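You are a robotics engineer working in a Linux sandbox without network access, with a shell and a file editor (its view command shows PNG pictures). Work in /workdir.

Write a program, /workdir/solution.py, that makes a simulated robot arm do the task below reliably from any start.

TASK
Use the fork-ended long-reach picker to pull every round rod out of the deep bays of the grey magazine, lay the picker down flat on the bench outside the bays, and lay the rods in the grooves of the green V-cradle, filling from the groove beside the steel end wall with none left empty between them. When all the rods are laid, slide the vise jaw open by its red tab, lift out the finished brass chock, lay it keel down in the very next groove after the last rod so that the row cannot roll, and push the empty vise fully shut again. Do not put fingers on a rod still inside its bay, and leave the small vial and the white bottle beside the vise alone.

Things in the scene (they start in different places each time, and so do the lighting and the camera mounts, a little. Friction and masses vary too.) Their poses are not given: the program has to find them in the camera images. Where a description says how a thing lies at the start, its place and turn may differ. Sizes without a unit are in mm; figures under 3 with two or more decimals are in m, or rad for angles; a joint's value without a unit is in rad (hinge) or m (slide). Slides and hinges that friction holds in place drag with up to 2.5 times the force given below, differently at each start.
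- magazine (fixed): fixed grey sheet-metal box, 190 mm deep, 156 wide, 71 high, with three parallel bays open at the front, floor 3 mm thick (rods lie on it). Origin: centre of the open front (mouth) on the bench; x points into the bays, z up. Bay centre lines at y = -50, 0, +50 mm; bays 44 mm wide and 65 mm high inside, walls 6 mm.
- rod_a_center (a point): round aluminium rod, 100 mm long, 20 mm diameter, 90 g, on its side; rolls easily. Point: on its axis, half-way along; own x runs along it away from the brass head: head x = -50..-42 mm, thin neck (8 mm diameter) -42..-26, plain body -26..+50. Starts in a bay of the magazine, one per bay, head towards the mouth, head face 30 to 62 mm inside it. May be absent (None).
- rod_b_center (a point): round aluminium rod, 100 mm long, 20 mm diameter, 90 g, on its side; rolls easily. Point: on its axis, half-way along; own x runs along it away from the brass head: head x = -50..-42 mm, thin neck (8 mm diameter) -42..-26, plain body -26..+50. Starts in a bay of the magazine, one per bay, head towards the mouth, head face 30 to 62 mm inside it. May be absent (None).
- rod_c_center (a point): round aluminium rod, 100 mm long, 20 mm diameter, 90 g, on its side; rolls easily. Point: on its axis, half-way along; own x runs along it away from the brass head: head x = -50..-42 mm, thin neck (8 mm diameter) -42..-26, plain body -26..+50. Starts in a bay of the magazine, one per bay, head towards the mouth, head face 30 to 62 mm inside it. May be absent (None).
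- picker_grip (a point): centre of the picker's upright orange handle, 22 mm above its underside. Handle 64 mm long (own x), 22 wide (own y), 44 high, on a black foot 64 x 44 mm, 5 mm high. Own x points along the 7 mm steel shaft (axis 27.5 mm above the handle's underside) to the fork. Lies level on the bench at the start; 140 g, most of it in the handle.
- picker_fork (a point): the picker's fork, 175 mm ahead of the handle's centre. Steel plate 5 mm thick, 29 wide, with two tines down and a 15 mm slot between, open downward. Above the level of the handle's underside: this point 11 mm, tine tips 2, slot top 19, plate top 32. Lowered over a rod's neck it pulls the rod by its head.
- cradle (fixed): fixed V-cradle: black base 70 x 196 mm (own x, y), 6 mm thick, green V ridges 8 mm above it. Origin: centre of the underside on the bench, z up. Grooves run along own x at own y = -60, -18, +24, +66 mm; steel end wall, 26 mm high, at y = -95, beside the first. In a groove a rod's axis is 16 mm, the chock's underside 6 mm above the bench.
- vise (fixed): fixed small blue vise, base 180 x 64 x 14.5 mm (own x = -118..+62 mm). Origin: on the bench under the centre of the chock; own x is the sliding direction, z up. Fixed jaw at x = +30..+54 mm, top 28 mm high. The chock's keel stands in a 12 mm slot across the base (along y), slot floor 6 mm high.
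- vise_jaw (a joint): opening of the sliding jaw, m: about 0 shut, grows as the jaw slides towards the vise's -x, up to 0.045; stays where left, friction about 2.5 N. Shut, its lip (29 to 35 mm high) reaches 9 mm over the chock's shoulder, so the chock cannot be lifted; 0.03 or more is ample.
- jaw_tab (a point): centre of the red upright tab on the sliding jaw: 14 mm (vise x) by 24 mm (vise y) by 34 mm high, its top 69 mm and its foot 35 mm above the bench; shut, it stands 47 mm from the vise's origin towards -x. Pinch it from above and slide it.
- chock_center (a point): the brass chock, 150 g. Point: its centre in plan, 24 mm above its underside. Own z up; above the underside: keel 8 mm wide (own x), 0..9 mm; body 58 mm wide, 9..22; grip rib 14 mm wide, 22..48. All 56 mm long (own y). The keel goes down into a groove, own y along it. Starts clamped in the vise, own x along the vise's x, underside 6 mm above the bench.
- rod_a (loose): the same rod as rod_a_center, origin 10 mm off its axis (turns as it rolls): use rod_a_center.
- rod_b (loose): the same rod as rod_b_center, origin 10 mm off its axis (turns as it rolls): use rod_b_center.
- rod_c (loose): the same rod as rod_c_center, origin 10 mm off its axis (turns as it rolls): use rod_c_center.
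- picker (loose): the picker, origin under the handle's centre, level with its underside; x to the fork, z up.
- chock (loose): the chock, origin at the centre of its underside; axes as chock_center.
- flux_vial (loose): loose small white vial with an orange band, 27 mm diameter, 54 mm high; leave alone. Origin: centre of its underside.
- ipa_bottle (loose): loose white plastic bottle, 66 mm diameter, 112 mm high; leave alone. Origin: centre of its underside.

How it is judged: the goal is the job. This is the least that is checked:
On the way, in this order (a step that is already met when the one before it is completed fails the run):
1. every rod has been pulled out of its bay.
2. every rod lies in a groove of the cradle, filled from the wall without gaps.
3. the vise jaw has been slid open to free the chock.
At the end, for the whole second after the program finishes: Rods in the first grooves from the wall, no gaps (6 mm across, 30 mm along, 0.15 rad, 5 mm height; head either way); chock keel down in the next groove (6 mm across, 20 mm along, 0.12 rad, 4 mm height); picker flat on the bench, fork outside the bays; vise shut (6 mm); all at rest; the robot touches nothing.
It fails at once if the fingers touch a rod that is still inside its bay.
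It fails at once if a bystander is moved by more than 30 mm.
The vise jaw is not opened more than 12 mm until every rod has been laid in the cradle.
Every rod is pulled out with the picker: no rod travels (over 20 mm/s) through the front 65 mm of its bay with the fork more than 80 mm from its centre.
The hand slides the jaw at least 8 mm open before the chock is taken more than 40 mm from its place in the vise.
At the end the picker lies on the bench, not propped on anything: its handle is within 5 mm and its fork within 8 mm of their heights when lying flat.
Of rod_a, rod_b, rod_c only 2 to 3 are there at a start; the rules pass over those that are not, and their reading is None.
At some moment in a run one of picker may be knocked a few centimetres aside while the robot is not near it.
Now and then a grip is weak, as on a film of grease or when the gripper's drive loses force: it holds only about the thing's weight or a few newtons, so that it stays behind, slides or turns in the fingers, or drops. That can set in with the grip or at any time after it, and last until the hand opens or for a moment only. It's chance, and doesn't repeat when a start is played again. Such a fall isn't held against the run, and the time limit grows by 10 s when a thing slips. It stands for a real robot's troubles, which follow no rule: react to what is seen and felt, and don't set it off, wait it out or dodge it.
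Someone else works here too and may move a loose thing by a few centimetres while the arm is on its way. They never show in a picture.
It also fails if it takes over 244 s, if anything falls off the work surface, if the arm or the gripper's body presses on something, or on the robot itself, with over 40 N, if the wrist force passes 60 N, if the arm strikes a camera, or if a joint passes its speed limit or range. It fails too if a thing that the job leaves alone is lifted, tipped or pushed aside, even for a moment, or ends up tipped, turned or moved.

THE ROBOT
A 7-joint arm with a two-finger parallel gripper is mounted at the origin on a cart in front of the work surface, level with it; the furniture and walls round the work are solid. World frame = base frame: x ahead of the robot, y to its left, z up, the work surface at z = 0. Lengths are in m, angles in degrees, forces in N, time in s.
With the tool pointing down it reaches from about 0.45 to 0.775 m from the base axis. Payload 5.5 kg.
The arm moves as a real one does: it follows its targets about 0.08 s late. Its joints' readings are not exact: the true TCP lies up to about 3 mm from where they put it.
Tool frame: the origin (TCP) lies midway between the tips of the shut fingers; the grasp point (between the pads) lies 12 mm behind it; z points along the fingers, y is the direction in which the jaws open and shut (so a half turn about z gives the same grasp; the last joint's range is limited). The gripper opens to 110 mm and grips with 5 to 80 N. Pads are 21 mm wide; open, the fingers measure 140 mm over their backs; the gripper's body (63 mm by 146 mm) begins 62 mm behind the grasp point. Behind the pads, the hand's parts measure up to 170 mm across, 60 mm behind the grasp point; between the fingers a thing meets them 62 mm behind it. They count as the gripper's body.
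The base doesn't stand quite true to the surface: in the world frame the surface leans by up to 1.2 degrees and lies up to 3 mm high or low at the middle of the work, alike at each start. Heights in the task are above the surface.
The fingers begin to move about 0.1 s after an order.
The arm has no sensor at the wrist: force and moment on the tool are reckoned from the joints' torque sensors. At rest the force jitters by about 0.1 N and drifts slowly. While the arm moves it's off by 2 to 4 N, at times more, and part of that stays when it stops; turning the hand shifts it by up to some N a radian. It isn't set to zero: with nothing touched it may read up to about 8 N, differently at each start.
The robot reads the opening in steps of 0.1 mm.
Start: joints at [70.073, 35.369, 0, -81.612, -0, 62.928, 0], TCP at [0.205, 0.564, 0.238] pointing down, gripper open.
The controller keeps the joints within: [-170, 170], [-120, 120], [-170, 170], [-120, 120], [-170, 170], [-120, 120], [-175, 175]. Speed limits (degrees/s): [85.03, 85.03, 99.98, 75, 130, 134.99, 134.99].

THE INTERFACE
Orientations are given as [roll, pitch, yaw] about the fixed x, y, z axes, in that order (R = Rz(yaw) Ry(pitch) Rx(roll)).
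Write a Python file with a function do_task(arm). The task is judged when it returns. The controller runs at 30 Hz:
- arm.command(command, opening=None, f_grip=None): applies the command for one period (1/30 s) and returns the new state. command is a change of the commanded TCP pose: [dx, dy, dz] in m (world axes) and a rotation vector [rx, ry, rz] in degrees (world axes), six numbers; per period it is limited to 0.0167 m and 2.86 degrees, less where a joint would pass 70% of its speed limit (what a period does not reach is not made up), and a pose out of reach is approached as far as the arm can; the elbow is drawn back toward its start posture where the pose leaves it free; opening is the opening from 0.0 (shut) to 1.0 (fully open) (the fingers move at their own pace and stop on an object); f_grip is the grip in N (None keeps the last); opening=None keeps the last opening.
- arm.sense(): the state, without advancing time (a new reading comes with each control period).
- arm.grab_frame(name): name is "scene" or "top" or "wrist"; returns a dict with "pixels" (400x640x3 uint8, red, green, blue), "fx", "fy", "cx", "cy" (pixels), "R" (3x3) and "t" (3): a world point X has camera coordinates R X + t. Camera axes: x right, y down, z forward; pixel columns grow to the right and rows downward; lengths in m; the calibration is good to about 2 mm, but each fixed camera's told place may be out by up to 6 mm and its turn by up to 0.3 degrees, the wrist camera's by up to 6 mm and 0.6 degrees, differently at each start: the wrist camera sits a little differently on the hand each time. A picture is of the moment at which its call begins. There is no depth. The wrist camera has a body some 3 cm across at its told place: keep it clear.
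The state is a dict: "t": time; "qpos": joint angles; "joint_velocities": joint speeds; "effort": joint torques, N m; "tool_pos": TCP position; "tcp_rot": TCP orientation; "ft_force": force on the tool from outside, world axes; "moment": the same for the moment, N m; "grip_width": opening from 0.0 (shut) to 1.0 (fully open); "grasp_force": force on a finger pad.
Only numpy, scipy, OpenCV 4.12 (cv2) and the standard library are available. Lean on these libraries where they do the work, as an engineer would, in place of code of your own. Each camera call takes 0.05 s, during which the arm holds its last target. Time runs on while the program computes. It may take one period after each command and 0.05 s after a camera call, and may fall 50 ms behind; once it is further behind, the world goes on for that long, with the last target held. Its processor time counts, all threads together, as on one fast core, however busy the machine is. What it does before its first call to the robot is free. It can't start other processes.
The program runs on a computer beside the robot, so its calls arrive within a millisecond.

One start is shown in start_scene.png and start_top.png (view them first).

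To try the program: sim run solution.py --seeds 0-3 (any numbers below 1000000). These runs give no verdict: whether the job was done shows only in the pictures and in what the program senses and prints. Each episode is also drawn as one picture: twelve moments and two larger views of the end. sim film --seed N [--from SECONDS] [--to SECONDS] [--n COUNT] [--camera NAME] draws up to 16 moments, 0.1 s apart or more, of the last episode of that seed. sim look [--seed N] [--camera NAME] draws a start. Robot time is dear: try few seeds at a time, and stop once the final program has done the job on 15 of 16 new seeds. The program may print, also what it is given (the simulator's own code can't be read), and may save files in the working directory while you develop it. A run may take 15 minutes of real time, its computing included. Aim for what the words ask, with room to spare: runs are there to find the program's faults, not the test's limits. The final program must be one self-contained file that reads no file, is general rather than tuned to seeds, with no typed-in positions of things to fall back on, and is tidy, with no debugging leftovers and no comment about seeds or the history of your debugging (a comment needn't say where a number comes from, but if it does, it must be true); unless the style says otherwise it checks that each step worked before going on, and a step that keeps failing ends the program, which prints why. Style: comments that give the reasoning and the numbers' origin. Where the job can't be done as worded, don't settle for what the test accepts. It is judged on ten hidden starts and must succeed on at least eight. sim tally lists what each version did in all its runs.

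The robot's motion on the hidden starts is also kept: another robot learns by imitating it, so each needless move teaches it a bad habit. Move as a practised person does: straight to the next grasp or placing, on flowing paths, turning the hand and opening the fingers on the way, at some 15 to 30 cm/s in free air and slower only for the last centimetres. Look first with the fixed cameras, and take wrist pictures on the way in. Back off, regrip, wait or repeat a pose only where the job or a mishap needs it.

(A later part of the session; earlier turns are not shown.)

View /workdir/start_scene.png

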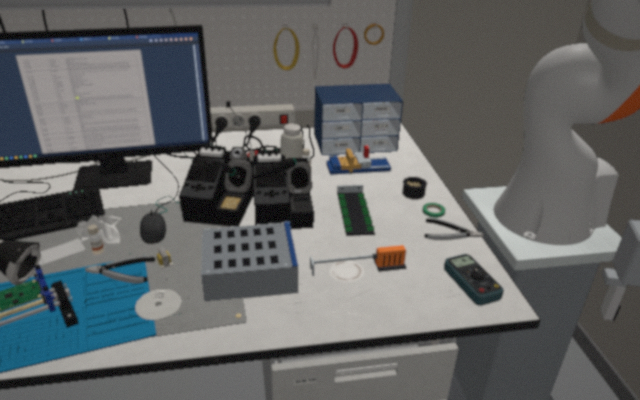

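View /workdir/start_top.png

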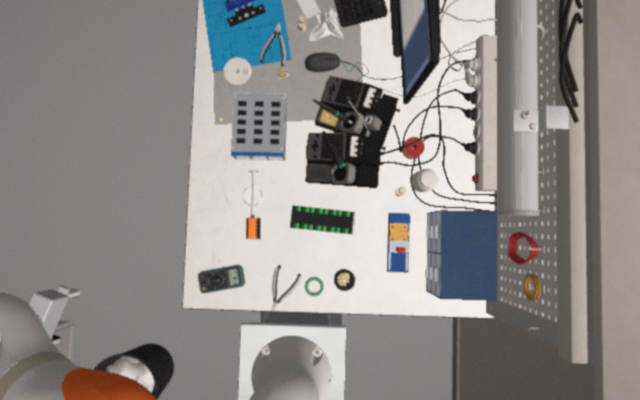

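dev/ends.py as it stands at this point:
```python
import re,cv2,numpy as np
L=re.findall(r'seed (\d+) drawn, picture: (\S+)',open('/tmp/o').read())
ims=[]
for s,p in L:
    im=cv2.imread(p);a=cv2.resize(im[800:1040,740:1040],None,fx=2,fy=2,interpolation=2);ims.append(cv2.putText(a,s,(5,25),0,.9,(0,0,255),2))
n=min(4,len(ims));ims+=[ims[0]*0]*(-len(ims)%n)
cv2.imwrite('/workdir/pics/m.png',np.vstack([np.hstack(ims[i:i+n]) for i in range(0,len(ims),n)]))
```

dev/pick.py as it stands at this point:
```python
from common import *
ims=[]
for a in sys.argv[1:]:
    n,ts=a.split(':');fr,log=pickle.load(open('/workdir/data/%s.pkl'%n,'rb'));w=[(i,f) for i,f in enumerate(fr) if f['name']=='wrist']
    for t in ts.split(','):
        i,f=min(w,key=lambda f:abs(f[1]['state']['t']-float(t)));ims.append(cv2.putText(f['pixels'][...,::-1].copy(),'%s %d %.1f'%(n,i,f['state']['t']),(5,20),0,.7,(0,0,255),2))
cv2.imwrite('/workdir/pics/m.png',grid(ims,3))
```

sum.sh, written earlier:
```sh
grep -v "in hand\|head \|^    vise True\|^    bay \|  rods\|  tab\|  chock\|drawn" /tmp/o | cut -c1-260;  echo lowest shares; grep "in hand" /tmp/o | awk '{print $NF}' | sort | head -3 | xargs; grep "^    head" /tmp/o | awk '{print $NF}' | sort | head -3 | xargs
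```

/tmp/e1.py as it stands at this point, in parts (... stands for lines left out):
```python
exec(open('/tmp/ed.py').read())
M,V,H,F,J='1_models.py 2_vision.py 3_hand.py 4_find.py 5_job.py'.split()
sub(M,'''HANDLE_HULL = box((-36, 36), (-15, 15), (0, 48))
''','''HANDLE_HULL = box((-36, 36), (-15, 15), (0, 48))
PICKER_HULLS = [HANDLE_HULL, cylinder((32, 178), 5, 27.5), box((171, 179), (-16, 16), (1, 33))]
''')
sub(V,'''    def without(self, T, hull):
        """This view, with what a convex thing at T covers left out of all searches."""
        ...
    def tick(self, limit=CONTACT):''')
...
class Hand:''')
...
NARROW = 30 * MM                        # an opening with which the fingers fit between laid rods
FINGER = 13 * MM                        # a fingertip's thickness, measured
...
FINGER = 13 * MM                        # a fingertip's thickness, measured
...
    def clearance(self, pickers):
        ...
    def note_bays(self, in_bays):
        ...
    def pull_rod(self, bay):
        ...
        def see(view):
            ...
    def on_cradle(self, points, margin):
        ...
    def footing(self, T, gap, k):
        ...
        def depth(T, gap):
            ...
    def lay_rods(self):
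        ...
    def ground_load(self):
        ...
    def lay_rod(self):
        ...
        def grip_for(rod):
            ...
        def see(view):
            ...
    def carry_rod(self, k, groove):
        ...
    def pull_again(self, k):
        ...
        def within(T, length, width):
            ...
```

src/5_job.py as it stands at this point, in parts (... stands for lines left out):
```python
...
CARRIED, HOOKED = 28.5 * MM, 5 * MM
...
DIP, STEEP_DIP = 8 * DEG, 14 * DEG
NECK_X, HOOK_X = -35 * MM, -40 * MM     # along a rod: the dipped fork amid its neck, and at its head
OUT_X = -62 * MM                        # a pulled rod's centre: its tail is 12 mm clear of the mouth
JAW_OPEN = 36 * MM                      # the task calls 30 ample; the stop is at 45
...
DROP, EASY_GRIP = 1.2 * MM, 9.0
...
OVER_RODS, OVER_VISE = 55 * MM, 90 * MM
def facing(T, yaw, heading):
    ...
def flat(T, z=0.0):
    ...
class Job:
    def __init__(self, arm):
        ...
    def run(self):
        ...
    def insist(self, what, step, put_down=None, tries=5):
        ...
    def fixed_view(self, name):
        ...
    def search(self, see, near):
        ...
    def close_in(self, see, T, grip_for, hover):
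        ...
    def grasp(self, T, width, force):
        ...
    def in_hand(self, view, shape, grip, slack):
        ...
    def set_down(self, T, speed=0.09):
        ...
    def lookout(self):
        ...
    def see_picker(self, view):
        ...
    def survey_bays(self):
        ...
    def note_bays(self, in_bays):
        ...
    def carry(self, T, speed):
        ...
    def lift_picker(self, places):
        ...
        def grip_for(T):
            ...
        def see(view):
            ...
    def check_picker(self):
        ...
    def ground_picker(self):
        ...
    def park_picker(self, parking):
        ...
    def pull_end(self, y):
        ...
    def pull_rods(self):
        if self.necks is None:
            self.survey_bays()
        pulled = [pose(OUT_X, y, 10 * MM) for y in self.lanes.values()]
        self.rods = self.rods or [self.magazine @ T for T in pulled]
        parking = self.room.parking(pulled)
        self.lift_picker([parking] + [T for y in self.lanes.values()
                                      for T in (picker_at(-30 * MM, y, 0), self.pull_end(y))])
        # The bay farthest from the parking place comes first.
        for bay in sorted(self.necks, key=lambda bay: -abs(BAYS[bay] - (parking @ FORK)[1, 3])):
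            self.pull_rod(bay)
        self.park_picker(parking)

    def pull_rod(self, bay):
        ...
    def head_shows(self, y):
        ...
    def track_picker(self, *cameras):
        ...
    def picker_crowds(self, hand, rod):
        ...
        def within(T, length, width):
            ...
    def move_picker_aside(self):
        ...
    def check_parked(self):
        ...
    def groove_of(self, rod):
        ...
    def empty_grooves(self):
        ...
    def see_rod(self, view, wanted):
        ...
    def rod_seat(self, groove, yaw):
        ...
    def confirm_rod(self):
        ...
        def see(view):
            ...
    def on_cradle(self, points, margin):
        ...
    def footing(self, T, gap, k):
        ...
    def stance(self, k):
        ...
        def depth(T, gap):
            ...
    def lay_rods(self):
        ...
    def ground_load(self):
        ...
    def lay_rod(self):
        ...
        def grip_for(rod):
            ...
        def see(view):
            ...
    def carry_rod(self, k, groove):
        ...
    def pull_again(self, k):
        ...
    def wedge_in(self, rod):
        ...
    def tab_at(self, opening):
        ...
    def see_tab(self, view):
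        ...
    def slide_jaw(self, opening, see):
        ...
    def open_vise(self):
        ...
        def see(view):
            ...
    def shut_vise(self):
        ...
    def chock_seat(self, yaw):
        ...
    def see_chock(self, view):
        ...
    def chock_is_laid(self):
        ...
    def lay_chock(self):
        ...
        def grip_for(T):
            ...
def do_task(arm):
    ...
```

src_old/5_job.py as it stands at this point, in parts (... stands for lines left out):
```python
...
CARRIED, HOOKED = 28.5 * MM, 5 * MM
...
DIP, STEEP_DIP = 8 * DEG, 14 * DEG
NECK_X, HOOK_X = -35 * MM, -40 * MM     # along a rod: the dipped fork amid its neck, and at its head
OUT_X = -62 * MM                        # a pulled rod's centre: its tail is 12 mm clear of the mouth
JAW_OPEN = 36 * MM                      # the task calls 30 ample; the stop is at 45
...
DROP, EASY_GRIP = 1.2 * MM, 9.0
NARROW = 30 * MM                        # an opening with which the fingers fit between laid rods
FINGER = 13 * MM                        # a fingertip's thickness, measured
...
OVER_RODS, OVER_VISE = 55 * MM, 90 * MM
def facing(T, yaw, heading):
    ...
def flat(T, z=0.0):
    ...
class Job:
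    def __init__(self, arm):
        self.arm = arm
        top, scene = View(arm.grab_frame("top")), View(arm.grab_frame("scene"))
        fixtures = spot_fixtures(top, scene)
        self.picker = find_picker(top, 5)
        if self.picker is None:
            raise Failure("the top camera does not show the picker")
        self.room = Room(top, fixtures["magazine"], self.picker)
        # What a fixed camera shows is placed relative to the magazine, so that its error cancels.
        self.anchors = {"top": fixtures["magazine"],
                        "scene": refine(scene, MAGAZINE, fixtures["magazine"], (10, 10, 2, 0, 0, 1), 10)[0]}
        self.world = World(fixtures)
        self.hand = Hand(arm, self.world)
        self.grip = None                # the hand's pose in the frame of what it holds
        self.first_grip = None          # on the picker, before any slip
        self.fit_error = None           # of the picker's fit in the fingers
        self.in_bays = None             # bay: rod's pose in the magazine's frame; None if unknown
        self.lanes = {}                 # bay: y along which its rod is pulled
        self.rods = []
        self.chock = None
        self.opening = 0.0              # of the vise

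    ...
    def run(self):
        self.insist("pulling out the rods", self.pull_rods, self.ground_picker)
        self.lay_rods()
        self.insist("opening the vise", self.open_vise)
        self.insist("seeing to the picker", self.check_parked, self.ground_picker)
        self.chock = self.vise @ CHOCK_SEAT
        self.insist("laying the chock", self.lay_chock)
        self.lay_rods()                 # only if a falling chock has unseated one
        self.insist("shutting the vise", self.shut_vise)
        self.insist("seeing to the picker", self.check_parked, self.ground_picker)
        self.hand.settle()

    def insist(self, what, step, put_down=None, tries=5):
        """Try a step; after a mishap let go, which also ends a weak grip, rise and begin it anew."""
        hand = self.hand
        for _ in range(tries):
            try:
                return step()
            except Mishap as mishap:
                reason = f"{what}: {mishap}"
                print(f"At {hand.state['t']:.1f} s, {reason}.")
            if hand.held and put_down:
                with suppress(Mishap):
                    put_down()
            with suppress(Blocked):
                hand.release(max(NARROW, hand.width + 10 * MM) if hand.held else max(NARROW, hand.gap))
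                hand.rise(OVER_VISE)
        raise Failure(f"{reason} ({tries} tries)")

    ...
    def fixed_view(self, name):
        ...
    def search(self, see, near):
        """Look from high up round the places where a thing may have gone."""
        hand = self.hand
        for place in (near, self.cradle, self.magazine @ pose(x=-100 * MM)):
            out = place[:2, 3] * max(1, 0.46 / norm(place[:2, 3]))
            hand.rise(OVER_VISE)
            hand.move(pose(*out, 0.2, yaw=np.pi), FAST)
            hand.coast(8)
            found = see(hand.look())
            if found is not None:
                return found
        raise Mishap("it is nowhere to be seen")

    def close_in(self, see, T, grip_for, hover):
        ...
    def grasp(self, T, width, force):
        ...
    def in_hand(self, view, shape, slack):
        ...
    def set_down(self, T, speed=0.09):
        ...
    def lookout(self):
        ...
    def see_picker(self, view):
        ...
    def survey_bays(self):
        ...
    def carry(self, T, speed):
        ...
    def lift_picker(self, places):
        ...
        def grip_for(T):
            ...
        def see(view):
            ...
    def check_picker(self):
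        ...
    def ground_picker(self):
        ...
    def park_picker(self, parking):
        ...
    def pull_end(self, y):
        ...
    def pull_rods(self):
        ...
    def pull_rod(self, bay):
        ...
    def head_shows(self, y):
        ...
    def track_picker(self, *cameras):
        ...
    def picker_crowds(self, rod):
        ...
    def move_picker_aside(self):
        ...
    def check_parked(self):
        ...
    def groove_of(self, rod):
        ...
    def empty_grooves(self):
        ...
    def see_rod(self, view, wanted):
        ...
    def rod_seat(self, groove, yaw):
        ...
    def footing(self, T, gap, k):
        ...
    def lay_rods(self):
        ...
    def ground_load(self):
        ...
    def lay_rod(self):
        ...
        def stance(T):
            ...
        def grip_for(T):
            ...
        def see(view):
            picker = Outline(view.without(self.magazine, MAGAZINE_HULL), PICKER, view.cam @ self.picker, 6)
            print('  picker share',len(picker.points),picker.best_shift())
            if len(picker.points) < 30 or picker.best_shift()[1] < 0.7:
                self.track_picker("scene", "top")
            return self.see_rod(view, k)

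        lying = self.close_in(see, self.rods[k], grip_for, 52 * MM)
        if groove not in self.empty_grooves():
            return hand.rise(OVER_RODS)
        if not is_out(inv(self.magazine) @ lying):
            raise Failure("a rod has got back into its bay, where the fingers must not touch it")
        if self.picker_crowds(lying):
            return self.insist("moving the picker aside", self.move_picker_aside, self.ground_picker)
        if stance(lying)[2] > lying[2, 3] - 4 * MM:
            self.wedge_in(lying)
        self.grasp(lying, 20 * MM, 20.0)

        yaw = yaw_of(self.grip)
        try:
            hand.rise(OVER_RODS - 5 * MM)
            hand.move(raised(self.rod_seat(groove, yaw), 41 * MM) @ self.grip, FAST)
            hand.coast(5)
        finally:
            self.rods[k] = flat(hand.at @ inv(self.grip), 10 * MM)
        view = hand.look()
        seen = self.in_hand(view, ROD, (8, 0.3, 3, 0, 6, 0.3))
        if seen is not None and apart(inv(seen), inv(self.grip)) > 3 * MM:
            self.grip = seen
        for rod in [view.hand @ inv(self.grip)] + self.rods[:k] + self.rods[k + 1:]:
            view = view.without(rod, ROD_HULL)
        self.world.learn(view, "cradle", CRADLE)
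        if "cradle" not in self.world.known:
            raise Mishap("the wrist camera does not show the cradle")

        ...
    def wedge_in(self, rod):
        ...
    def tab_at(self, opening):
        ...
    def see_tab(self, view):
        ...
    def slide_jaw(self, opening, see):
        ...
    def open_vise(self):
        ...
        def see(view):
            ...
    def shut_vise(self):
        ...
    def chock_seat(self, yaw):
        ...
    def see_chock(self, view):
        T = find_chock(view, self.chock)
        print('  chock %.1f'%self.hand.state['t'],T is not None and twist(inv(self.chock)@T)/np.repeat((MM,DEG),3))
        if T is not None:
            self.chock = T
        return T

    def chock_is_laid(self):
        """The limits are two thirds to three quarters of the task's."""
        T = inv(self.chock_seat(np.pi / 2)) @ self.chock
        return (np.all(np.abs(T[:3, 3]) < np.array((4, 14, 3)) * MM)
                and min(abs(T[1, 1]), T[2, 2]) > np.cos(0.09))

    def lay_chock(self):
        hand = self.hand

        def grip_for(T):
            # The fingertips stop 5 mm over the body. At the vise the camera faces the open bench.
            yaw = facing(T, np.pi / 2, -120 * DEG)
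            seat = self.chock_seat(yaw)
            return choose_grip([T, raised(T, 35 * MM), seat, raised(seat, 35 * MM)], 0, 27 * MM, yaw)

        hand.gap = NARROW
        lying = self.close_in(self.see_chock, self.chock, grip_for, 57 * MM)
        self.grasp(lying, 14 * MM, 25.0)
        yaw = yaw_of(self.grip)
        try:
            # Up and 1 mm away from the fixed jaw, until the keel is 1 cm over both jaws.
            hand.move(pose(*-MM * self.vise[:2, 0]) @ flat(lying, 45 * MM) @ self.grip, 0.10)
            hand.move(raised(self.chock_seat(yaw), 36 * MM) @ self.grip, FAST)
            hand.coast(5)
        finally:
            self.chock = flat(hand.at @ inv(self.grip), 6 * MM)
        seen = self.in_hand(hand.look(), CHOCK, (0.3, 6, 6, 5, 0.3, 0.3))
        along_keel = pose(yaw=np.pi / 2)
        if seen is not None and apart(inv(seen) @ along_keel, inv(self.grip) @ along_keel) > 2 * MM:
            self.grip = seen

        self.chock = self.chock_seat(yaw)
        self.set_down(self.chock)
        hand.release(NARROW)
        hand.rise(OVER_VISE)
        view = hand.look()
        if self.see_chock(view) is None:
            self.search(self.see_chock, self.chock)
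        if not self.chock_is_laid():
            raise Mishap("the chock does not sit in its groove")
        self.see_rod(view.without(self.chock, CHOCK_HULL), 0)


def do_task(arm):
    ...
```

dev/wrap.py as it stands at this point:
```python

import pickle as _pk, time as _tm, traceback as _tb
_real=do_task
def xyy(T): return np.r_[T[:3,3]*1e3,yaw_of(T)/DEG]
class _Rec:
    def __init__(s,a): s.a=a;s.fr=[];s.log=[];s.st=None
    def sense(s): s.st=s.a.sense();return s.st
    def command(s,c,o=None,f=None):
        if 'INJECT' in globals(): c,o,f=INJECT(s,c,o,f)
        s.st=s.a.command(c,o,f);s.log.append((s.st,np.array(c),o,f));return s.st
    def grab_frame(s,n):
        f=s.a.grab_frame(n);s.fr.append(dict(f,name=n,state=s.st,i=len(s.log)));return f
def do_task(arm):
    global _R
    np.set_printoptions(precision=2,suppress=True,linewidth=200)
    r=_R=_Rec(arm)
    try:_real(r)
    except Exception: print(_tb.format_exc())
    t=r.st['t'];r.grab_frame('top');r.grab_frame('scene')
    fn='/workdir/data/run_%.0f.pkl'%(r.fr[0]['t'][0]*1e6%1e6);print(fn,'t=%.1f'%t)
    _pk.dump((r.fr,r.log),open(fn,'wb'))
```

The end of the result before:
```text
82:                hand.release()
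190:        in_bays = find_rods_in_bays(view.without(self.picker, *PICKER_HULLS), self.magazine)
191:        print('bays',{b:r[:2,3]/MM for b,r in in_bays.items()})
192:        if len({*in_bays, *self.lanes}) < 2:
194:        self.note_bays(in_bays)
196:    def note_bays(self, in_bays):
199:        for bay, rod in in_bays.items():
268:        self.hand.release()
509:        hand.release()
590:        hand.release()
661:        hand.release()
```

```bash
cd /workdir; cat > /tmp/e2.py <<'E'
exec(open('/tmp/ed.py').read())
M,V,H,F,J='1_models.py 2_vision.py 3_hand.py 4_find.py 5_job.py'.split()
sub(J,'self.rods = self.rods or [self.magazine @ T for T in pulled]','self.rods += [self.magazine @ T for T in pulled[len(self.rods):]]')
sub(J,'''        self.chock = None
''','''        self.chock = None               # None until it has been handled
''')
sub(J,'''        self.chock = self.vise @ CHOCK_SEAT
        self.insist("laying the chock"''','''        self.insist("laying the chock"''')
sub(J,'''    def chock_is_laid(self):
        """The limits are two thirds to three quarters of the task's."""
''','''    def confirm_chock(self):
        """See where the chock lies, be it laid or dropped, and say if that is in its groove. The
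        limits are two thirds to three quarters of the task's."""
        view = self.hand.look()
        if self.see_chock(view) is None:
            self.search(self.see_chock, self.chock)
        self.see_rod(view.without(self.chock, CHOCK_HULL), 0)
''')
sub(J,'''        hand = self.hand

        def grip_for(T):
            # The fingertips stop 5 mm over the body.''','''        hand = self.hand
        if self.chock is None:
            self.chock = self.vise @ CHOCK_SEAT
        elif self.confirm_chock():
            return

        def grip_for(T):
            # The fingertips stop 5 mm over the body.''')
between(J,'''        view = hand.look()
        if self.see_chock(view) is None:
            self.search(self.see_chock, self.chock)
        if not self.chock_is_laid''','''

def do_task''','''        if not self.confirm_chock():
            raise Mishap("the chock does not sit in its groove")
''')
sub(J,'''flat(lying, 45 * MM) @ self.grip, 0.10)
            hand.move(raised(self.chock_seat(yaw), 36 * MM)''','''flat(lying, lying[2, 3] + 39 * MM) @ self.grip, 0.10)
            hand.move(raised(self.chock_seat(yaw), 36 * MM)''')
E
python3 /tmp/e2.py
cat > dev/inj.py <<'E'

import random as _rn, os as _os
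_rn.seed(_os.urandom(8))
_PLAN={k:v for k,v in {'picker':_rn.uniform(.3,5),'rod':_rn.uniform(.6,1.7),'chock':_rn.uniform(.7,1.8)}.items() if k in 'KINDS'}
_I={'at':None,'skip':_rn.randrange(2)}
_g=Hand.grasp
def _grasp(self,width,force):
    _g(self,width,force)
    kind='picker' if .03>width>.021 else 'rod' if width>.019 else 'chock' if force>20 else None
    if kind=='rod' and _I['skip']: _I['skip']=0;return
    if kind in _PLAN: d=_PLAN.pop(kind);_I.update(at=self.state['t']+d,w=width);print('INJECT',kind,round(d,2),round(_I['at'],2))
Hand.grasp=_grasp
def INJECT(s,c,o,f):
    if _I['at'] and _I['at']<s.st['t']<_I['at']+.17 and o==0: o=(_I['w']+.002)/.11
    return c,o,f
E
cat > dev/go.sh <<'E'
cd /workdir; : > /tmp/inj.py; [ -n "$2" ] && sed "s/KINDS/$2/" dev/inj.py > /tmp/inj.py
cat src/*.py /tmp/inj.py dev/wrap.py > dev/trial.py; sim run dev/trial.py --seeds $1
E
sh dev/go.sh 6-9 "picker rod chock" > /tmp/o; cp /tmp/o /tmp/o_inj2; sh dev/sum.sh; python3 dev/ends.py
```

View /workdir/pics/m.png

```text
seed 6: ran (75.74 s, 0.17 s of it while the program computed)
  peaks (forces smoothed over 0.04 s; joint_speed as a share of its limit): {'wrist_N': 24.71, 'joint_speed': 0.6}; upsets: ['picker knocked at 28.7 s']
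  printed:
    bays {0: array([111.97, -49.59]), 1: array([102.  ,  -2.66]), 2: array([79.21, 52.66])}
    INJECT picker 2.26 8.37
    At 10.4 s, pulling out the rods: the rod has not come out.
    touched 11.3167 [ 0.83 -0.17 27.  ]
    bays {1: array([102.04,  -2.86]), 2: array([79.2 , 52.74])}
    moved 28.0667 [575.15  84.36  10.    -9.88] 0.021143163510973124
    track scene [-93.12 142.33   0.02  40.42] [-90. 140.   0.  40.]
    moved 30.45 [396.76 216.62  -0.    41.27] 0.04637783845099078
    INJECT rod 0.76 45.46
    At 45.8 s, laying a rod: it slipped out of the fingers.
    track scene [-93.91 140.22   0.1   40.69] [-92.9  140.13   0.    40.34]
    track top [-92.74 140.82   0.1   39.93] [-93.95 139.83   0.1   40.67]
    INJECT chock 1.23 64.05
    At 64.4 s, laying the chock: it slipped out of the fingers.
    track top [-92.62 140.76   0.1   39.9 ] [-92.74 140.82   0.1   39.93]
    Done.
    [ 4.05  1.23 -1.15] [-0.3  -0.23  0.47] 1.243151680885809 [0.56 0.64] [-0.   -0.01  0.15  0.18  0.29 -0.04  0.59]
    /workdir/data/run_918896.pkl t=74.3
seed 7: ran (66.31 s, 0.47 s of it while the program computed)
  peaks (forces smoothed over 0.04 s; joint_speed as a share of its limit): {'wrist_N': 10.61, 'joint_speed': 0.58}; upsets: ['picker knocked at 29.8 s']
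  printed:
    bays {0: array([ 89.39, -46.65]), 1: array([105.82,   0.37]), 2: array([87.37, 48.51])}
    INJECT picker 4.24 10.22
    At 10.4 s, pulling out the rods: the picker is not seen in the fingers.
    bays {0: array([ 89.32, -47.04]), 1: array([105.97,   0.43])}
    moved 14.8333 [389.1  238.91   0.    -2.07] 0.01342393738078933
    INJECT rod 0.83 29.72
    At 30.1 s, laying a rod: it slipped out of the fingers.
    track scene [-171.33 -128.14   -0.01  -44.75] [-110. -120.    0.  -40.]
    moved 31.3167 [ 513.72 -117.53   10.     -2.79] 0.04698946443539577
    track scene [-171.26 -128.22   -0.01  -44.74] [-171.33 -128.14   -0.01  -44.75]
    moved 33.3167 [ 511.96 -153.61   10.     -2.98] inf
    track scene [-171.28 -128.17   -0.01  -44.7 ] [-171.26 -128.22   -0.01  -44.74]
    track scene [-171.3  -128.22   -0.02  -44.7 ] [-171.68 -128.36   -0.02  -44.6 ]
    track scene [-171.33 -128.23   -0.04  -44.72] [-171.3  -128.17   -0.04  -44.68]
    track top [-169.8  -127.46   -0.    -46.11] [-171.44 -128.89   -0.01  -44.83]
    INJECT chock 1.74 59.19
    At 59.5 s, laying the chock: it slipped out of the fingers.
    track top [-169.81 -127.47   -0.    -46.12] [-169.8  -127.46   -0.    -46.11]
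    Done.
    [-1.68  0.4  -0.72] [-0.46  0.21 -0.27] -0.3849269128280648 [0.44 0.46] [ 0.   -0.09  0.17  0.16  0.15 -0.02  0.11]
    /workdir/data/run_923200.pkl t=64.8
seed 8: stopped at 208.95 s: the program stopped with an error, or used up its computing time (208.95 s, 0.23 s of it while the program computed)
  peaks (forces smoothed over 0.04 s; joint_speed as a share of its limit): {'wrist_N': 22.55, 'joint_speed': 0.65}; upsets: ['picker was moved 16 mm at 2.0 s', 'picker knocked at 36.7 s']
  printed:
    bays {0: array([108.64, -50.28]), 2: array([85.17, 47.98])}
    INJECT picker 1.1 7.0
    At 7.7 s, pulling out the rods: the picker has slipped in the fingers.
    touched 8.0833 [ 1.94 -0.   27.81]
    bays {2: array([85.38, 47.68])}
    At 18.7 s, pulling out the rods: the rod has not come out.
    bays {0: array([111.57, -51.14]), 2: array([-23.03,  47.02])}
    INJECT rod 1.65 39.38
    At 39.7 s, laying a rod: it slipped out of the fingers.
    track scene [-116.36  155.09    0.     42.67] [-129.79  110.23    0.01   40.02]
    track top [-114.71  155.49   -0.     41.84] [-116.41  155.12   -0.     42.63]
    INJECT chock 1.36 58.86
    At 59.2 s, laying the chock: it slipped out of the fingers.
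    moved 62.875 [419.27 -60.17  15.88  78.43] inf
    moved 65.4417 [419.31 -60.21  15.88  78.42] inf
    moved 67.975 [419.35 -60.25  15.89  78.51] inf
    moved 70.5083 [419.35 -60.27  15.89  78.41] inf
    moved 73.0083 [419.36 -60.29  15.89  78.43] inf
    moved 75.5083 [419.39 -60.32  15.91  78.43] inf
    moved 78.0417 [419.45 -60.34  15.91  78.59] inf
    moved 80.5417 [419.47 -60.37  15.92  78.63] inf
    moved 83.0417 [419.49 -60.39  15.93  78.64] inf
    moved 85.5417 [419.52 -60.4   15.95  78.67] inf
    moved 88.0417 [419.53 -60.42  15.97  78.67] inf
    moved 90.575 [419.55 -60.43  15.99  78.68] inf
    moved 93.075 [419.57 -60.44  15.97  78.74] inf
    moved 95.6083 [419.58 -60.47  15.96  78.73] inf
    moved 98.1083 [419.58 -60.48  15.97  78.77] inf
    At 98.1 s, laying the chock: it does not lie still.
    moved 100.625 [419.61 -60.49  16.    78.79] inf
    moved 103.125 [419.62 -60.5   16.04  78.79] inf
    moved 105.5917 [419.62 -60.52  16.04  78.8 ] inf
    moved 108.0583 [419.64 -60.53  16.06  78.85] inf
    moved 110.525 [419.66 -60.53  16.09  78.85] inf
    moved 112.9917 [419.67 -60.54  16.11  78.85] inf
    moved 115.4583 [419.66 -60.57  16.15  78.88] inf
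    moved 117.925 [419.67 -60.57  16.15  78.93] inf
    moved 120.3917 [419.68 -60.58  16.2   78.9 ] inf
    moved 122.8583 [419.69 -60.58  16.21  78.95] inf
    moved 125.3583 [419.68 -60.59  16.22  78.89] inf
    moved 127.825 [419.67 -60.6   16.21  78.96] inf
    moved 130.2917 [419.66 -60.6   16.22  78.9 ] inf
    moved 132.7583 [419.67 -60.6   16.24  78.94] inf
    moved 135.225 [419.66 -60.61  16.24  78.91] inf
    At 135.2 s, laying the chock: it does not lie still.
    moved 137.7083 [419.68 -60.62  16.26  78.93] inf
    moved 140.1417 [419.67 -60.63  16.28  78.95] inf
    moved 142.575 [419.67 -60.63  16.3   78.95] inf
    moved 145.0083 [419.68 -60.64  16.31  78.94] inf
    moved 147.4417 [419.67 -60.64  16.32  78.91] inf
    moved 149.875 [419.67 -60.65  16.33  78.95] inf
    moved 152.3083 [419.68 -60.65  16.35  78.94] inf
    moved 154.8083 [419.68 -60.66  16.37  78.94] inf
    moved 157.3167 [419.68 -60.66  16.4   78.95] inf
    moved 159.7833 [419.68 -60.66  16.42  78.95] inf
    moved 162.2167 [419.69 -60.67  16.42  78.9 ] inf
    moved 164.65 [419.69 -60.68  16.42  78.94] inf
    moved 167.0833 [419.69 -60.68  16.44  78.94] inf
    moved 169.5167 [419.7  -60.68  16.45  78.97] inf
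      File "/workdir/dev/trial.py", line 1539, in do_task
        _pk.dump((r.fr,r.log),open(fn,'wb'))
        ~~~~~~~~^^^^^^^^^^^^^^^^^^^^^^^^^^^^
    OSError: [Errno 27] File too large
    
    moved 171.95 [419.7  -60.67  16.48  78.95] inf
    At 171.9 s, laying the chock: it does not lie still.
    moved 174.4333 [419.71 -60.7   16.44  78.94] inf
    moved 176.8667 [419.7  -60.69  16.46  78.92] inf
    moved 179.3 [419.7  -60.7   16.46  78.96] inf
    moved 181.7667 [419.71 -60.7   16.48  78.93] inf
    moved 184.2 [419.72 -60.7   16.49  78.93] inf
    moved 186.6333 [419.71 -60.7   16.49  78.92] inf
    moved 189.1 [419.72 -60.71  16.5   78.91] inf
    moved 191.5333 [419.71 -60.72  16.5   78.93] inf
    moved 194.0 [419.72 -60.72  16.5   78.95] inf
    moved 196.4333 [419.72 -60.72  16.5   78.96] inf
    moved 198.8667 [419.72 -60.72  16.5   78.92] inf
    moved 201.3 [419.72 -60.73  16.51  78.92] inf
    moved 203.7333 [419.72 -60.73  16.51  78.95] inf
    moved 206.1667 [419.72 -60.73  16.5   78.95] inf
    moved 208.6 [419.71 -60.74  16.5   78.97] inf
    At 208.6 s, laying the chock: it does not lie still.
    Stopped: laying the chock: it does not lie still (5 tries).
    /workdir/data/run_943375.pkl t=208.8
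seed 9: ran (25.61 s, 0.16 s of it while the program computed)
  peaks (forces smoothed over 0.04 s; joint_speed as a share of its limit): {'wrist_N': 5.22, 'joint_speed': 0.6}; upsets: ['picker was moved 22 mm at 2.1 s']
  printed:
    bays {0: array([103.05, -47.31]), 1: array([80.53,  0.8 ]), 2: array([79.83, 51.99])}
    INJECT picker 2.56 8.51
    At 8.8 s, pulling out the rods: it slipped out of the fingers.
    bays {0: array([ 27.33, -49.81]), 1: array([80.38,  0.92]), 2: array([79.44, 52.22])}
    At 14.6 s, pulling out the rods: the picker does not sit right in the fingers.
    At 17.4 s, pulling out the rods: the picker does not sit right in the fingers.
    At 20.2 s, pulling out the rods: the picker does not sit right in the fingers.
    At 22.9 s, pulling out the rods: the picker does not sit right in the fingers.
    Stopped: pulling out the rods: the picker does not sit right in the fingers (5 tries).
    /workdir/data/run_951072.pkl t=24.2
4 run
lowest shares
0.12 0.65 0.82
0.00830245 0.018621206 0.33621117
```

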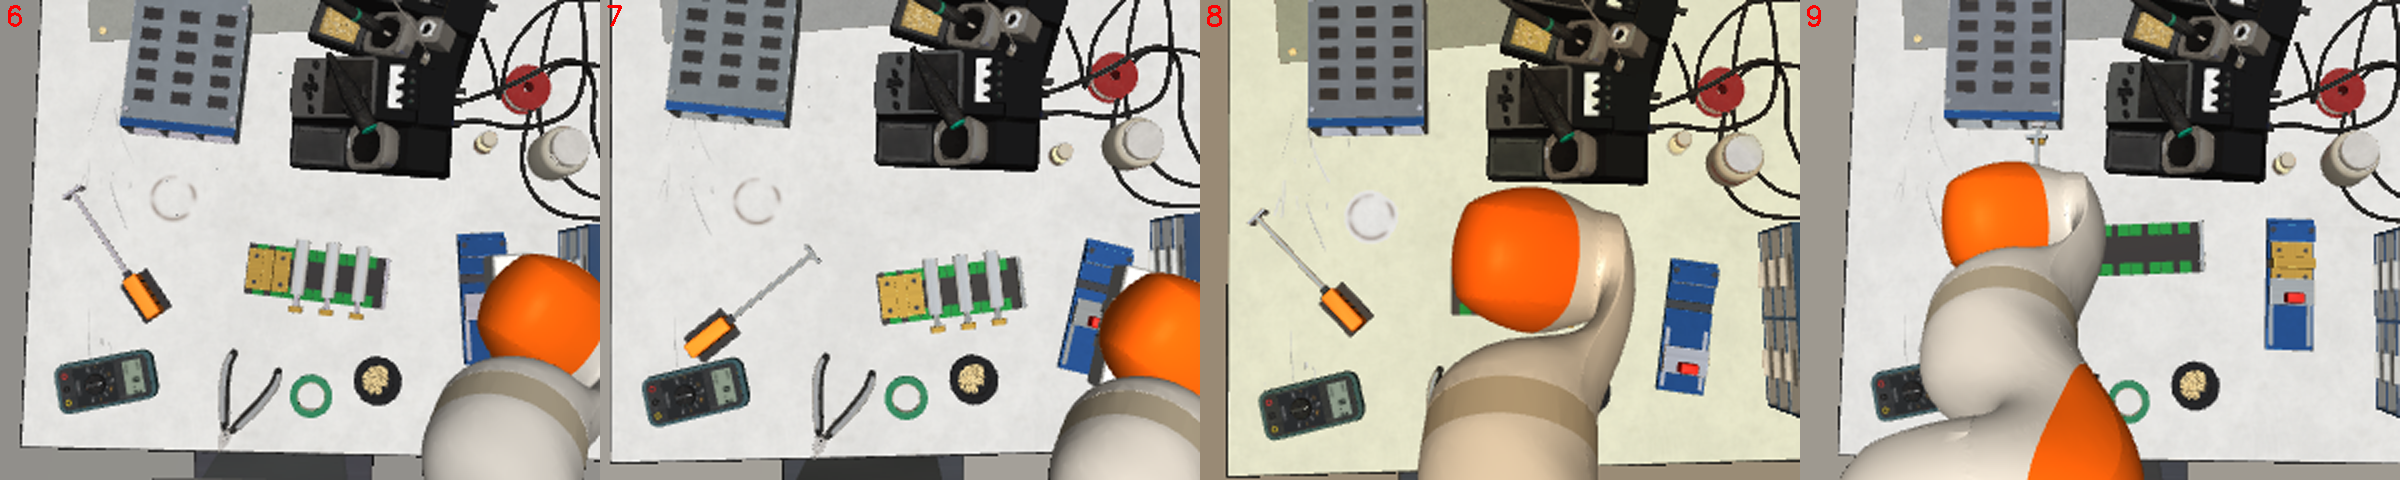

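```bash
cd /workdir/dev; cp ../data/run_951072.pkl ../data/j9.pkl; cp ../data/run_918896.pkl ../data/j6.pkl; cp ../data/run_923200.pkl ../data/j7.pkl; awk '/^seed 8/,/INJECT rod/' /tmp/o_inj2 | cut -c1-150; awk '/^seed 8/,/moved 67/' /tmp/o_inj2 | grep "  chock"; awk '/^seed 9/,0' /tmp/o_inj2 | cut -c1-150;  awk '/^seed 6/,/INJECT rod/' /tmp/o_inj2 | cut -c1-150; python3 pick.py j9:12,13.6,14.6 j6:13.9,28,29; cd ..; sim film --seed 8 --from 58 --to 66 --n 8 --camera wrist
```

View /workdir/pics/m.png

```text
seed 8: stopped at 208.95 s: the program stopped with an error, or used up its computing time (208.95 s, 0.23 s of it while the program computed)
  peaks (forces smoothed over 0.04 s; joint_speed as a share of its limit): {'wrist_N': 22.55, 'joint_speed': 0.65}; upsets: ['picker was moved 16 mm 
  printed:
    bay 0 4 1.0
    bay 1 0 0.0
    bay 2 4 0.83
    bays {0: array([108.64, -50.28]), 2: array([85.17, 47.98])}
    INJECT picker 1.1 7.0
      in hand 5.9 [-0.19  0.04  0.32 -0.59  0.11  0.02] 0.95
      in hand 6.5 [-0.   -0.   -0.03 -0.   -0.03  0.  ] 0.96
      in hand 7.7 [-15.78   0.   -32.99  -0.   -12.01   0.  ] 0.83
    At 7.7 s, pulling out the rods: the picker has slipped in the fingers.
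    touched 8.0833 [ 1.94 -0.   27.81]
    bay 0 0 0.0
    bay 1 0 0.0
    bay 2 4 0.7
    bays {2: array([85.38, 47.68])}
      in hand 13.7 [-0.62 -0.01 -0.14 -0.64 -0.   -0.03] 0.95
      in hand 15.4 [ 0.03  0.    0.06 -0.   -0.02  0.  ] 0.95
      in hand 16.6 [ 0.01 -0.    0.01  0.    0.09  0.  ] 0.96
    head 0.018621206
    At 18.7 s, pulling out the rods: the rod has not come out.
    bay 0 4 1.0
    bay 1 0 0.0
    bay 2 4 0.95
    bays {0: array([111.57, -51.14]), 2: array([-23.03,  47.02])}
      in hand 26.3 [-0.09 -0.03  0.71 -0.56  0.1   0.04] 0.96
      in hand 27.3 [-0.02  0.    0.03 -0.    0.07  0.  ] 0.94
      in hand 28.6 [ 0.02  0.    0.25 -0.    0.31  0.  ] 0.94
    head 0.33621117
      in hand 31.0 [ 0.04  0.    0.15 -0.    0.07  0.  ] 0.96
      in hand 31.8 [ 0.06  0.    0.18 -0.    0.09  0.  ] 0.96
      in hand 32.4 [ 0.01 -0.    0.04 -0.    0.06  0.  ] 0.96
    head 0.35193515
      in hand 33.5 [ 0.02 -0.    0.1   0.    0.08  0.  ] 0.96
      in hand 34.2 [ 0.06  0.    0.15 -0.    0.02  0.  ] 0.96
      rods 36.7 0 set() [-60.5 -51.9  10.    0. ] [-59.7  47.4  10.   -0.2]
    INJECT rod 1.65 39.38
seed 8 drawn, picture: /workdir/pics/film_40_8.png
seed 9 drawn, picture: /workdir/pics/film_40_9.png
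4 run
      chock 56.3 [ 0.6  -0.22  0.08  0.41  0.42  0.01]
      chock 59.8 False
      chock 60.5 [ -6.21 -11.81   9.98  58.31   8.94 157.83]
      chock 61.7 False
      chock 62.9 [-0.18 -0.17  0.05 -0.12  0.03 -0.15]
      chock 64.2 False
      chock 65.4 [-0.03 -0.04  0.04 -0.06  0.03 -0.02]
      chock 66.8 False
      chock 68.0 [-0.02 -0.04  0.03 -0.08  0.04  0.06]
seed 9: ran (25.61 s, 0.16 s of it while the program computed)
  peaks (forces smoothed over 0.04 s; joint_speed as a share of its limit): {'wrist_N': 5.22, 'joint_speed': 0.6}; upsets: ['picker was moved 22 mm at
  printed:
    bay 0 4 0.93
    bay 1 4 0.92
    bay 2 4 0.82
    bays {0: array([103.05, -47.31]), 1: array([80.53,  0.8 ]), 2: array([79.83, 51.99])}
    INJECT picker 2.56 8.51
      in hand 6.0 [-0.45  0.02 -0.19 -0.41 -0.12  0.08] 0.9
      in hand 6.5 [-0.01 -0.   -0.08  0.   -0.07 -0.  ] 0.9
      in hand 7.8 [-0.04  0.   -0.09 -0.    0.01  0.  ] 0.88
    At 8.8 s, pulling out the rods: it slipped out of the fingers.
    bay 0 4 1.0
    bay 1 4 1.0
    bay 2 4 1.0
    bays {0: array([ 27.33, -49.81]), 1: array([80.38,  0.92]), 2: array([79.44, 52.22])}
      in hand 14.6 [ 1.23 -0.43  5.63 -0.82 -0.58  0.35] 0.82
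    At 14.6 s, pulling out the rods: the picker does not sit right in the fingers.
      in hand 17.4 [ 1.5  -0.4   5.47 -0.83 -0.6   0.3 ] 0.83
    At 17.4 s, pulling out the rods: the picker does not sit right in the fingers.
      in hand 20.2 [ 1.58 -0.41  5.42 -0.75 -0.61  0.33] 0.84
    At 20.2 s, pulling out the rods: the picker does not sit right in the fingers.
      in hand 22.9 [ 1.6  -0.4   5.39 -0.82 -0.59  0.29] 0.83
    At 22.9 s, pulling out the rods: the picker does not sit right in the fingers.
    Stopped: pulling out the rods: the picker does not sit right in the fingers (5 tries).
    /workdir/data/run_951072.pkl t=24.2
seed 6 drawn, picture: /workdir/pics/film_40_6.png
seed 7 drawn, picture: /workdir/pics/film_40_7.png
seed 8 drawn, picture: /workdir/pics/film_40_8.png
seed 9 drawn, picture: /workdir/pics/film_40_9.png
4 run
seed 6: ran (75.74 s, 0.17 s of it while the program computed)
  peaks (forces smoothed over 0.04 s; joint_speed as a share of its limit): {'wrist_N': 24.71, 'joint_speed': 0.6}; upsets: ['picker knocked at 28.7 s
  printed:
    bay 0 4 1.0
    bay 1 4 0.89
    bay 2 4 0.83
    bays {0: array([111.97, -49.59]), 1: array([102.  ,  -2.66]), 2: array([79.21, 52.66])}
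    INJECT picker 2.26 8.37
      in hand 6.1 [ 0.04  0.67  1.29 -0.18 -0.07  0.78] 0.89
      in hand 6.8 [-0.01  0.   -0.08  0.   -0.05 -0.  ] 0.89
      in hand 8.1 [ 0.05  0.    0.22 -0.    0.33  0.  ] 0.87
    head 0.00830245
    At 10.4 s, pulling out the rods: the rod has not come out.
    touched 11.3167 [ 0.83 -0.17 27.  ]
    bay 0 4 0.2
    bay 1 4 1.0
    bay 2 4 0.94
    bays {1: array([102.04,  -2.86]), 2: array([79.2 , 52.74])}
      in hand 16.9 [ 0.24  0.81  0.95  0.   -0.16  0.25] 0.87
      in hand 17.7 [-0.02  0.   -0.19  0.   -0.17 -0.  ] 0.87
      in hand 19.0 [ 0.01  0.   -0.04 -0.    0.03  0.  ] 0.85
    head 0.37161416
      in hand 21.2 [ 0.2  -0.    0.39  0.    0.21 -0.  ] 0.85
      in hand 21.9 [-0.02 -0.   -0.21  0.   -0.15 -0.  ] 0.87
      in hand 22.9 [-0.04 -0.   -0.17  0.   -0.05 -0.  ] 0.87
    head 0.383192
      in hand 25.0 [ 0.02 -0.   -0.02  0.    0.   -0.  ] 0.85
      in hand 25.6 [-0.01  0.   -0.18  0.   -0.16 -0.  ] 0.87
      rods 28.1 0 set() [-43.6 -47.5  10.   -5.7] [-61.   -7.7  10.   -4. ] [-62.2  53.1  10.    0. ]
    moved 28.0667 [575.15  84.36  10.    -9.88] 0.021143163510973124
    track scene [-93.12 142.33   0.02  40.42] [-90. 140.   0.  40.]
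      rods 28.7 0 {1} [-43.9 -47.4  10.   -5.1] [-61.   -7.7  10.   -4. ] [-62.7  53.2  10.    0.2]
    moved 30.45 [396.76 216.62  -0.    41.27] 0.04637783845099078
      in hand 32.4 [-0.56  0.62  0.34 -0.38 -0.09  0.59] 0.89
      in hand 33.5 [-0.11 -0.   -0.25  0.   -0.06 -0.  ] 0.89
      in hand 34.0 [-0.09 -0.   -0.21  0.   -0.12 -0.  ] 0.89
    head 0.36556825
      in hand 35.0 [-0.07 -0.   -0.17  0.   -0.1  -0.  ] 0.89
      in hand 35.7 [-0.02  0.   -0.08  0.   -0.12 -0.  ] 0.89
      rods 38.0 0 set() [-61.2 -47.3  10.1  -2.3] [-60.4  -8.3  10.1  -4.2] [-61.2  52.   10.1  -0. ]
      in hand 40.7 [-0.65  1.21 -0.76  0.    0.07  0.18] 1.0
      rods 42.3 0 {1, 2} [ -3.4 -59.8  15.9   0.3] [-62.4  -7.9  10.1  -3.9] [-63.6  52.3  10.1   0.3]
      rods 43.7 1 {0} [ -3.4 -59.8  15.9   0.3] [-60.5  -7.9  10.1  -4.3] [-61.6  52.1  10.1   0. ]
    INJECT rod 0.76 45.46
seed 6 drawn, picture: /workdir/pics/film_40_6.png
seed 7 drawn, picture: /workdir/pics/film_40_7.png
seed 8 drawn, picture: /workdir/pics/film_40_8.png
seed 9 drawn, picture: /workdir/pics/film_40_9.png
4 run
picture: /workdir/pics/part_2_8.png
```

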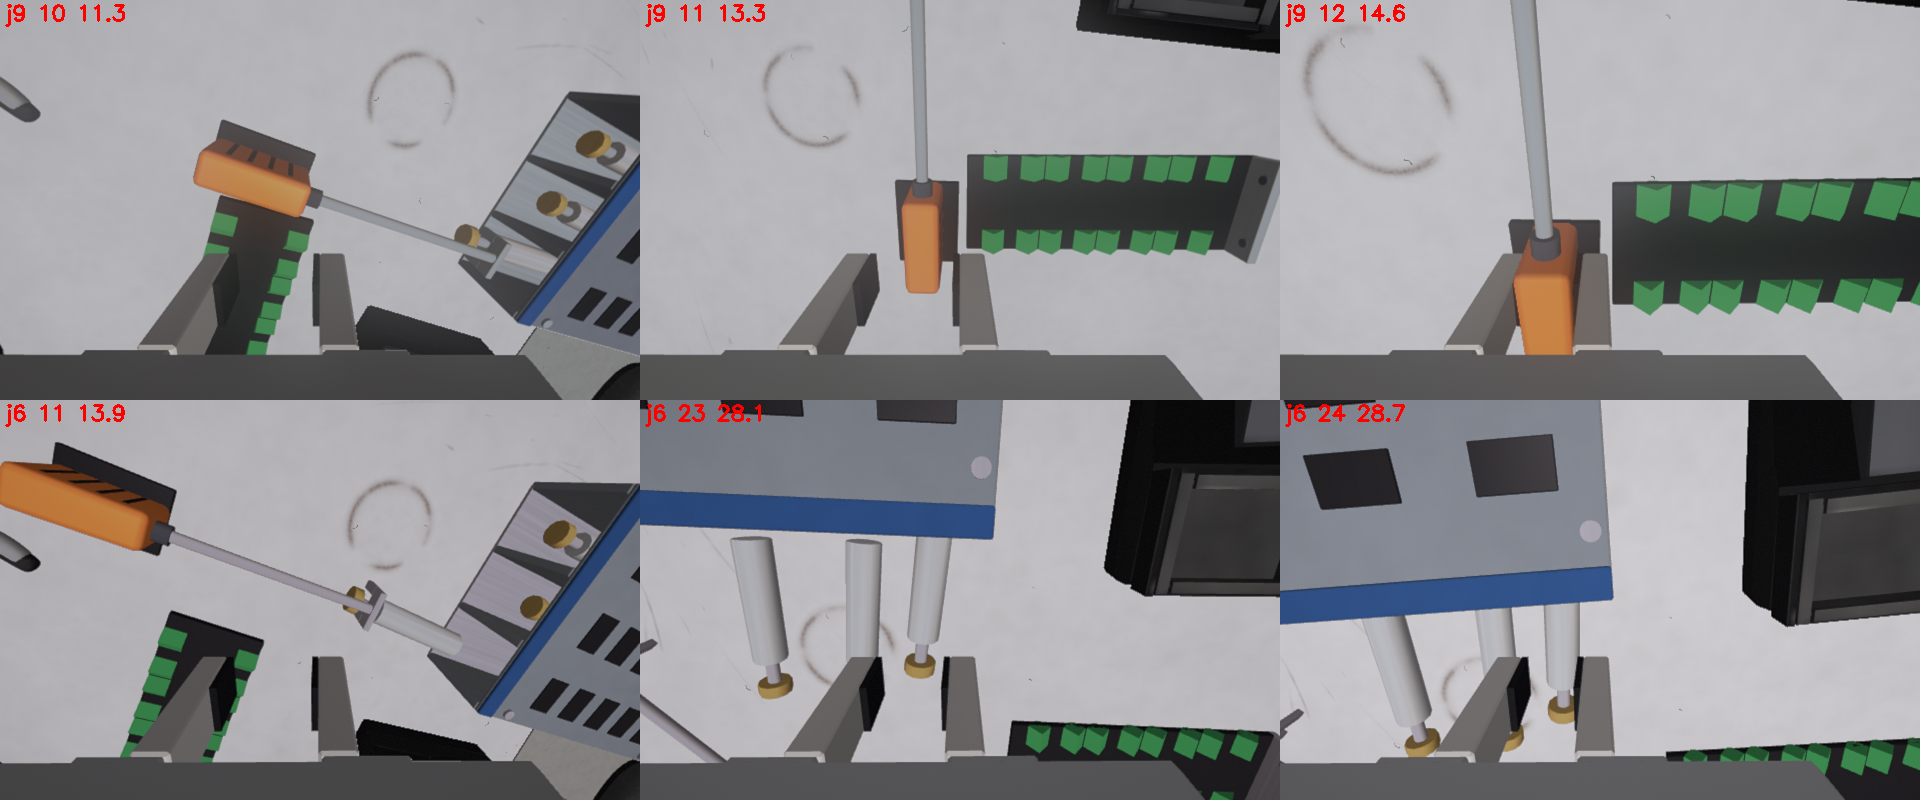

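```bash
cd /workdir; sim film --seed 8 --from 11 --to 18.6 --n 16 --camera scene
```

View /workdir/pics/part_2_8.png

```text
picture: /workdir/pics/part_3_8.png
```

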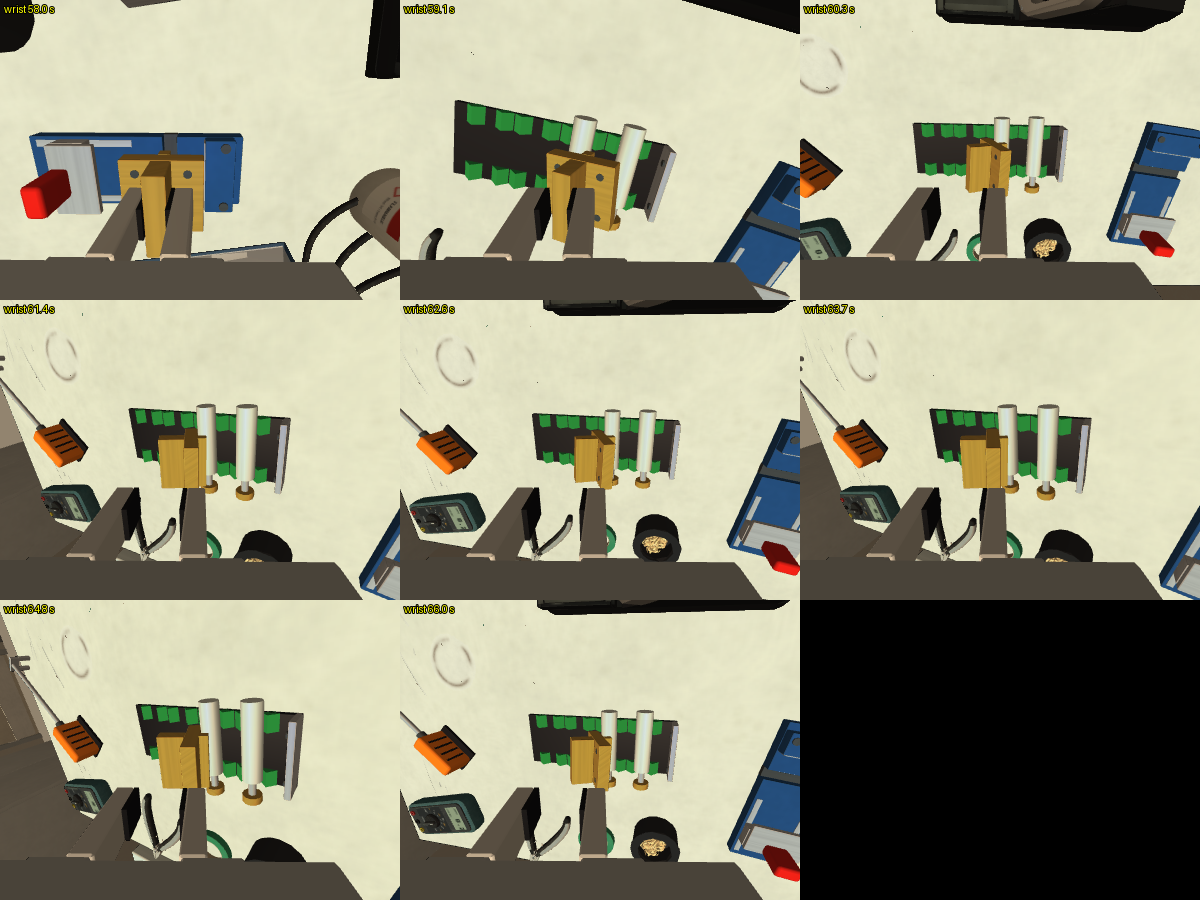

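View /workdir/pics/part_3_8.png

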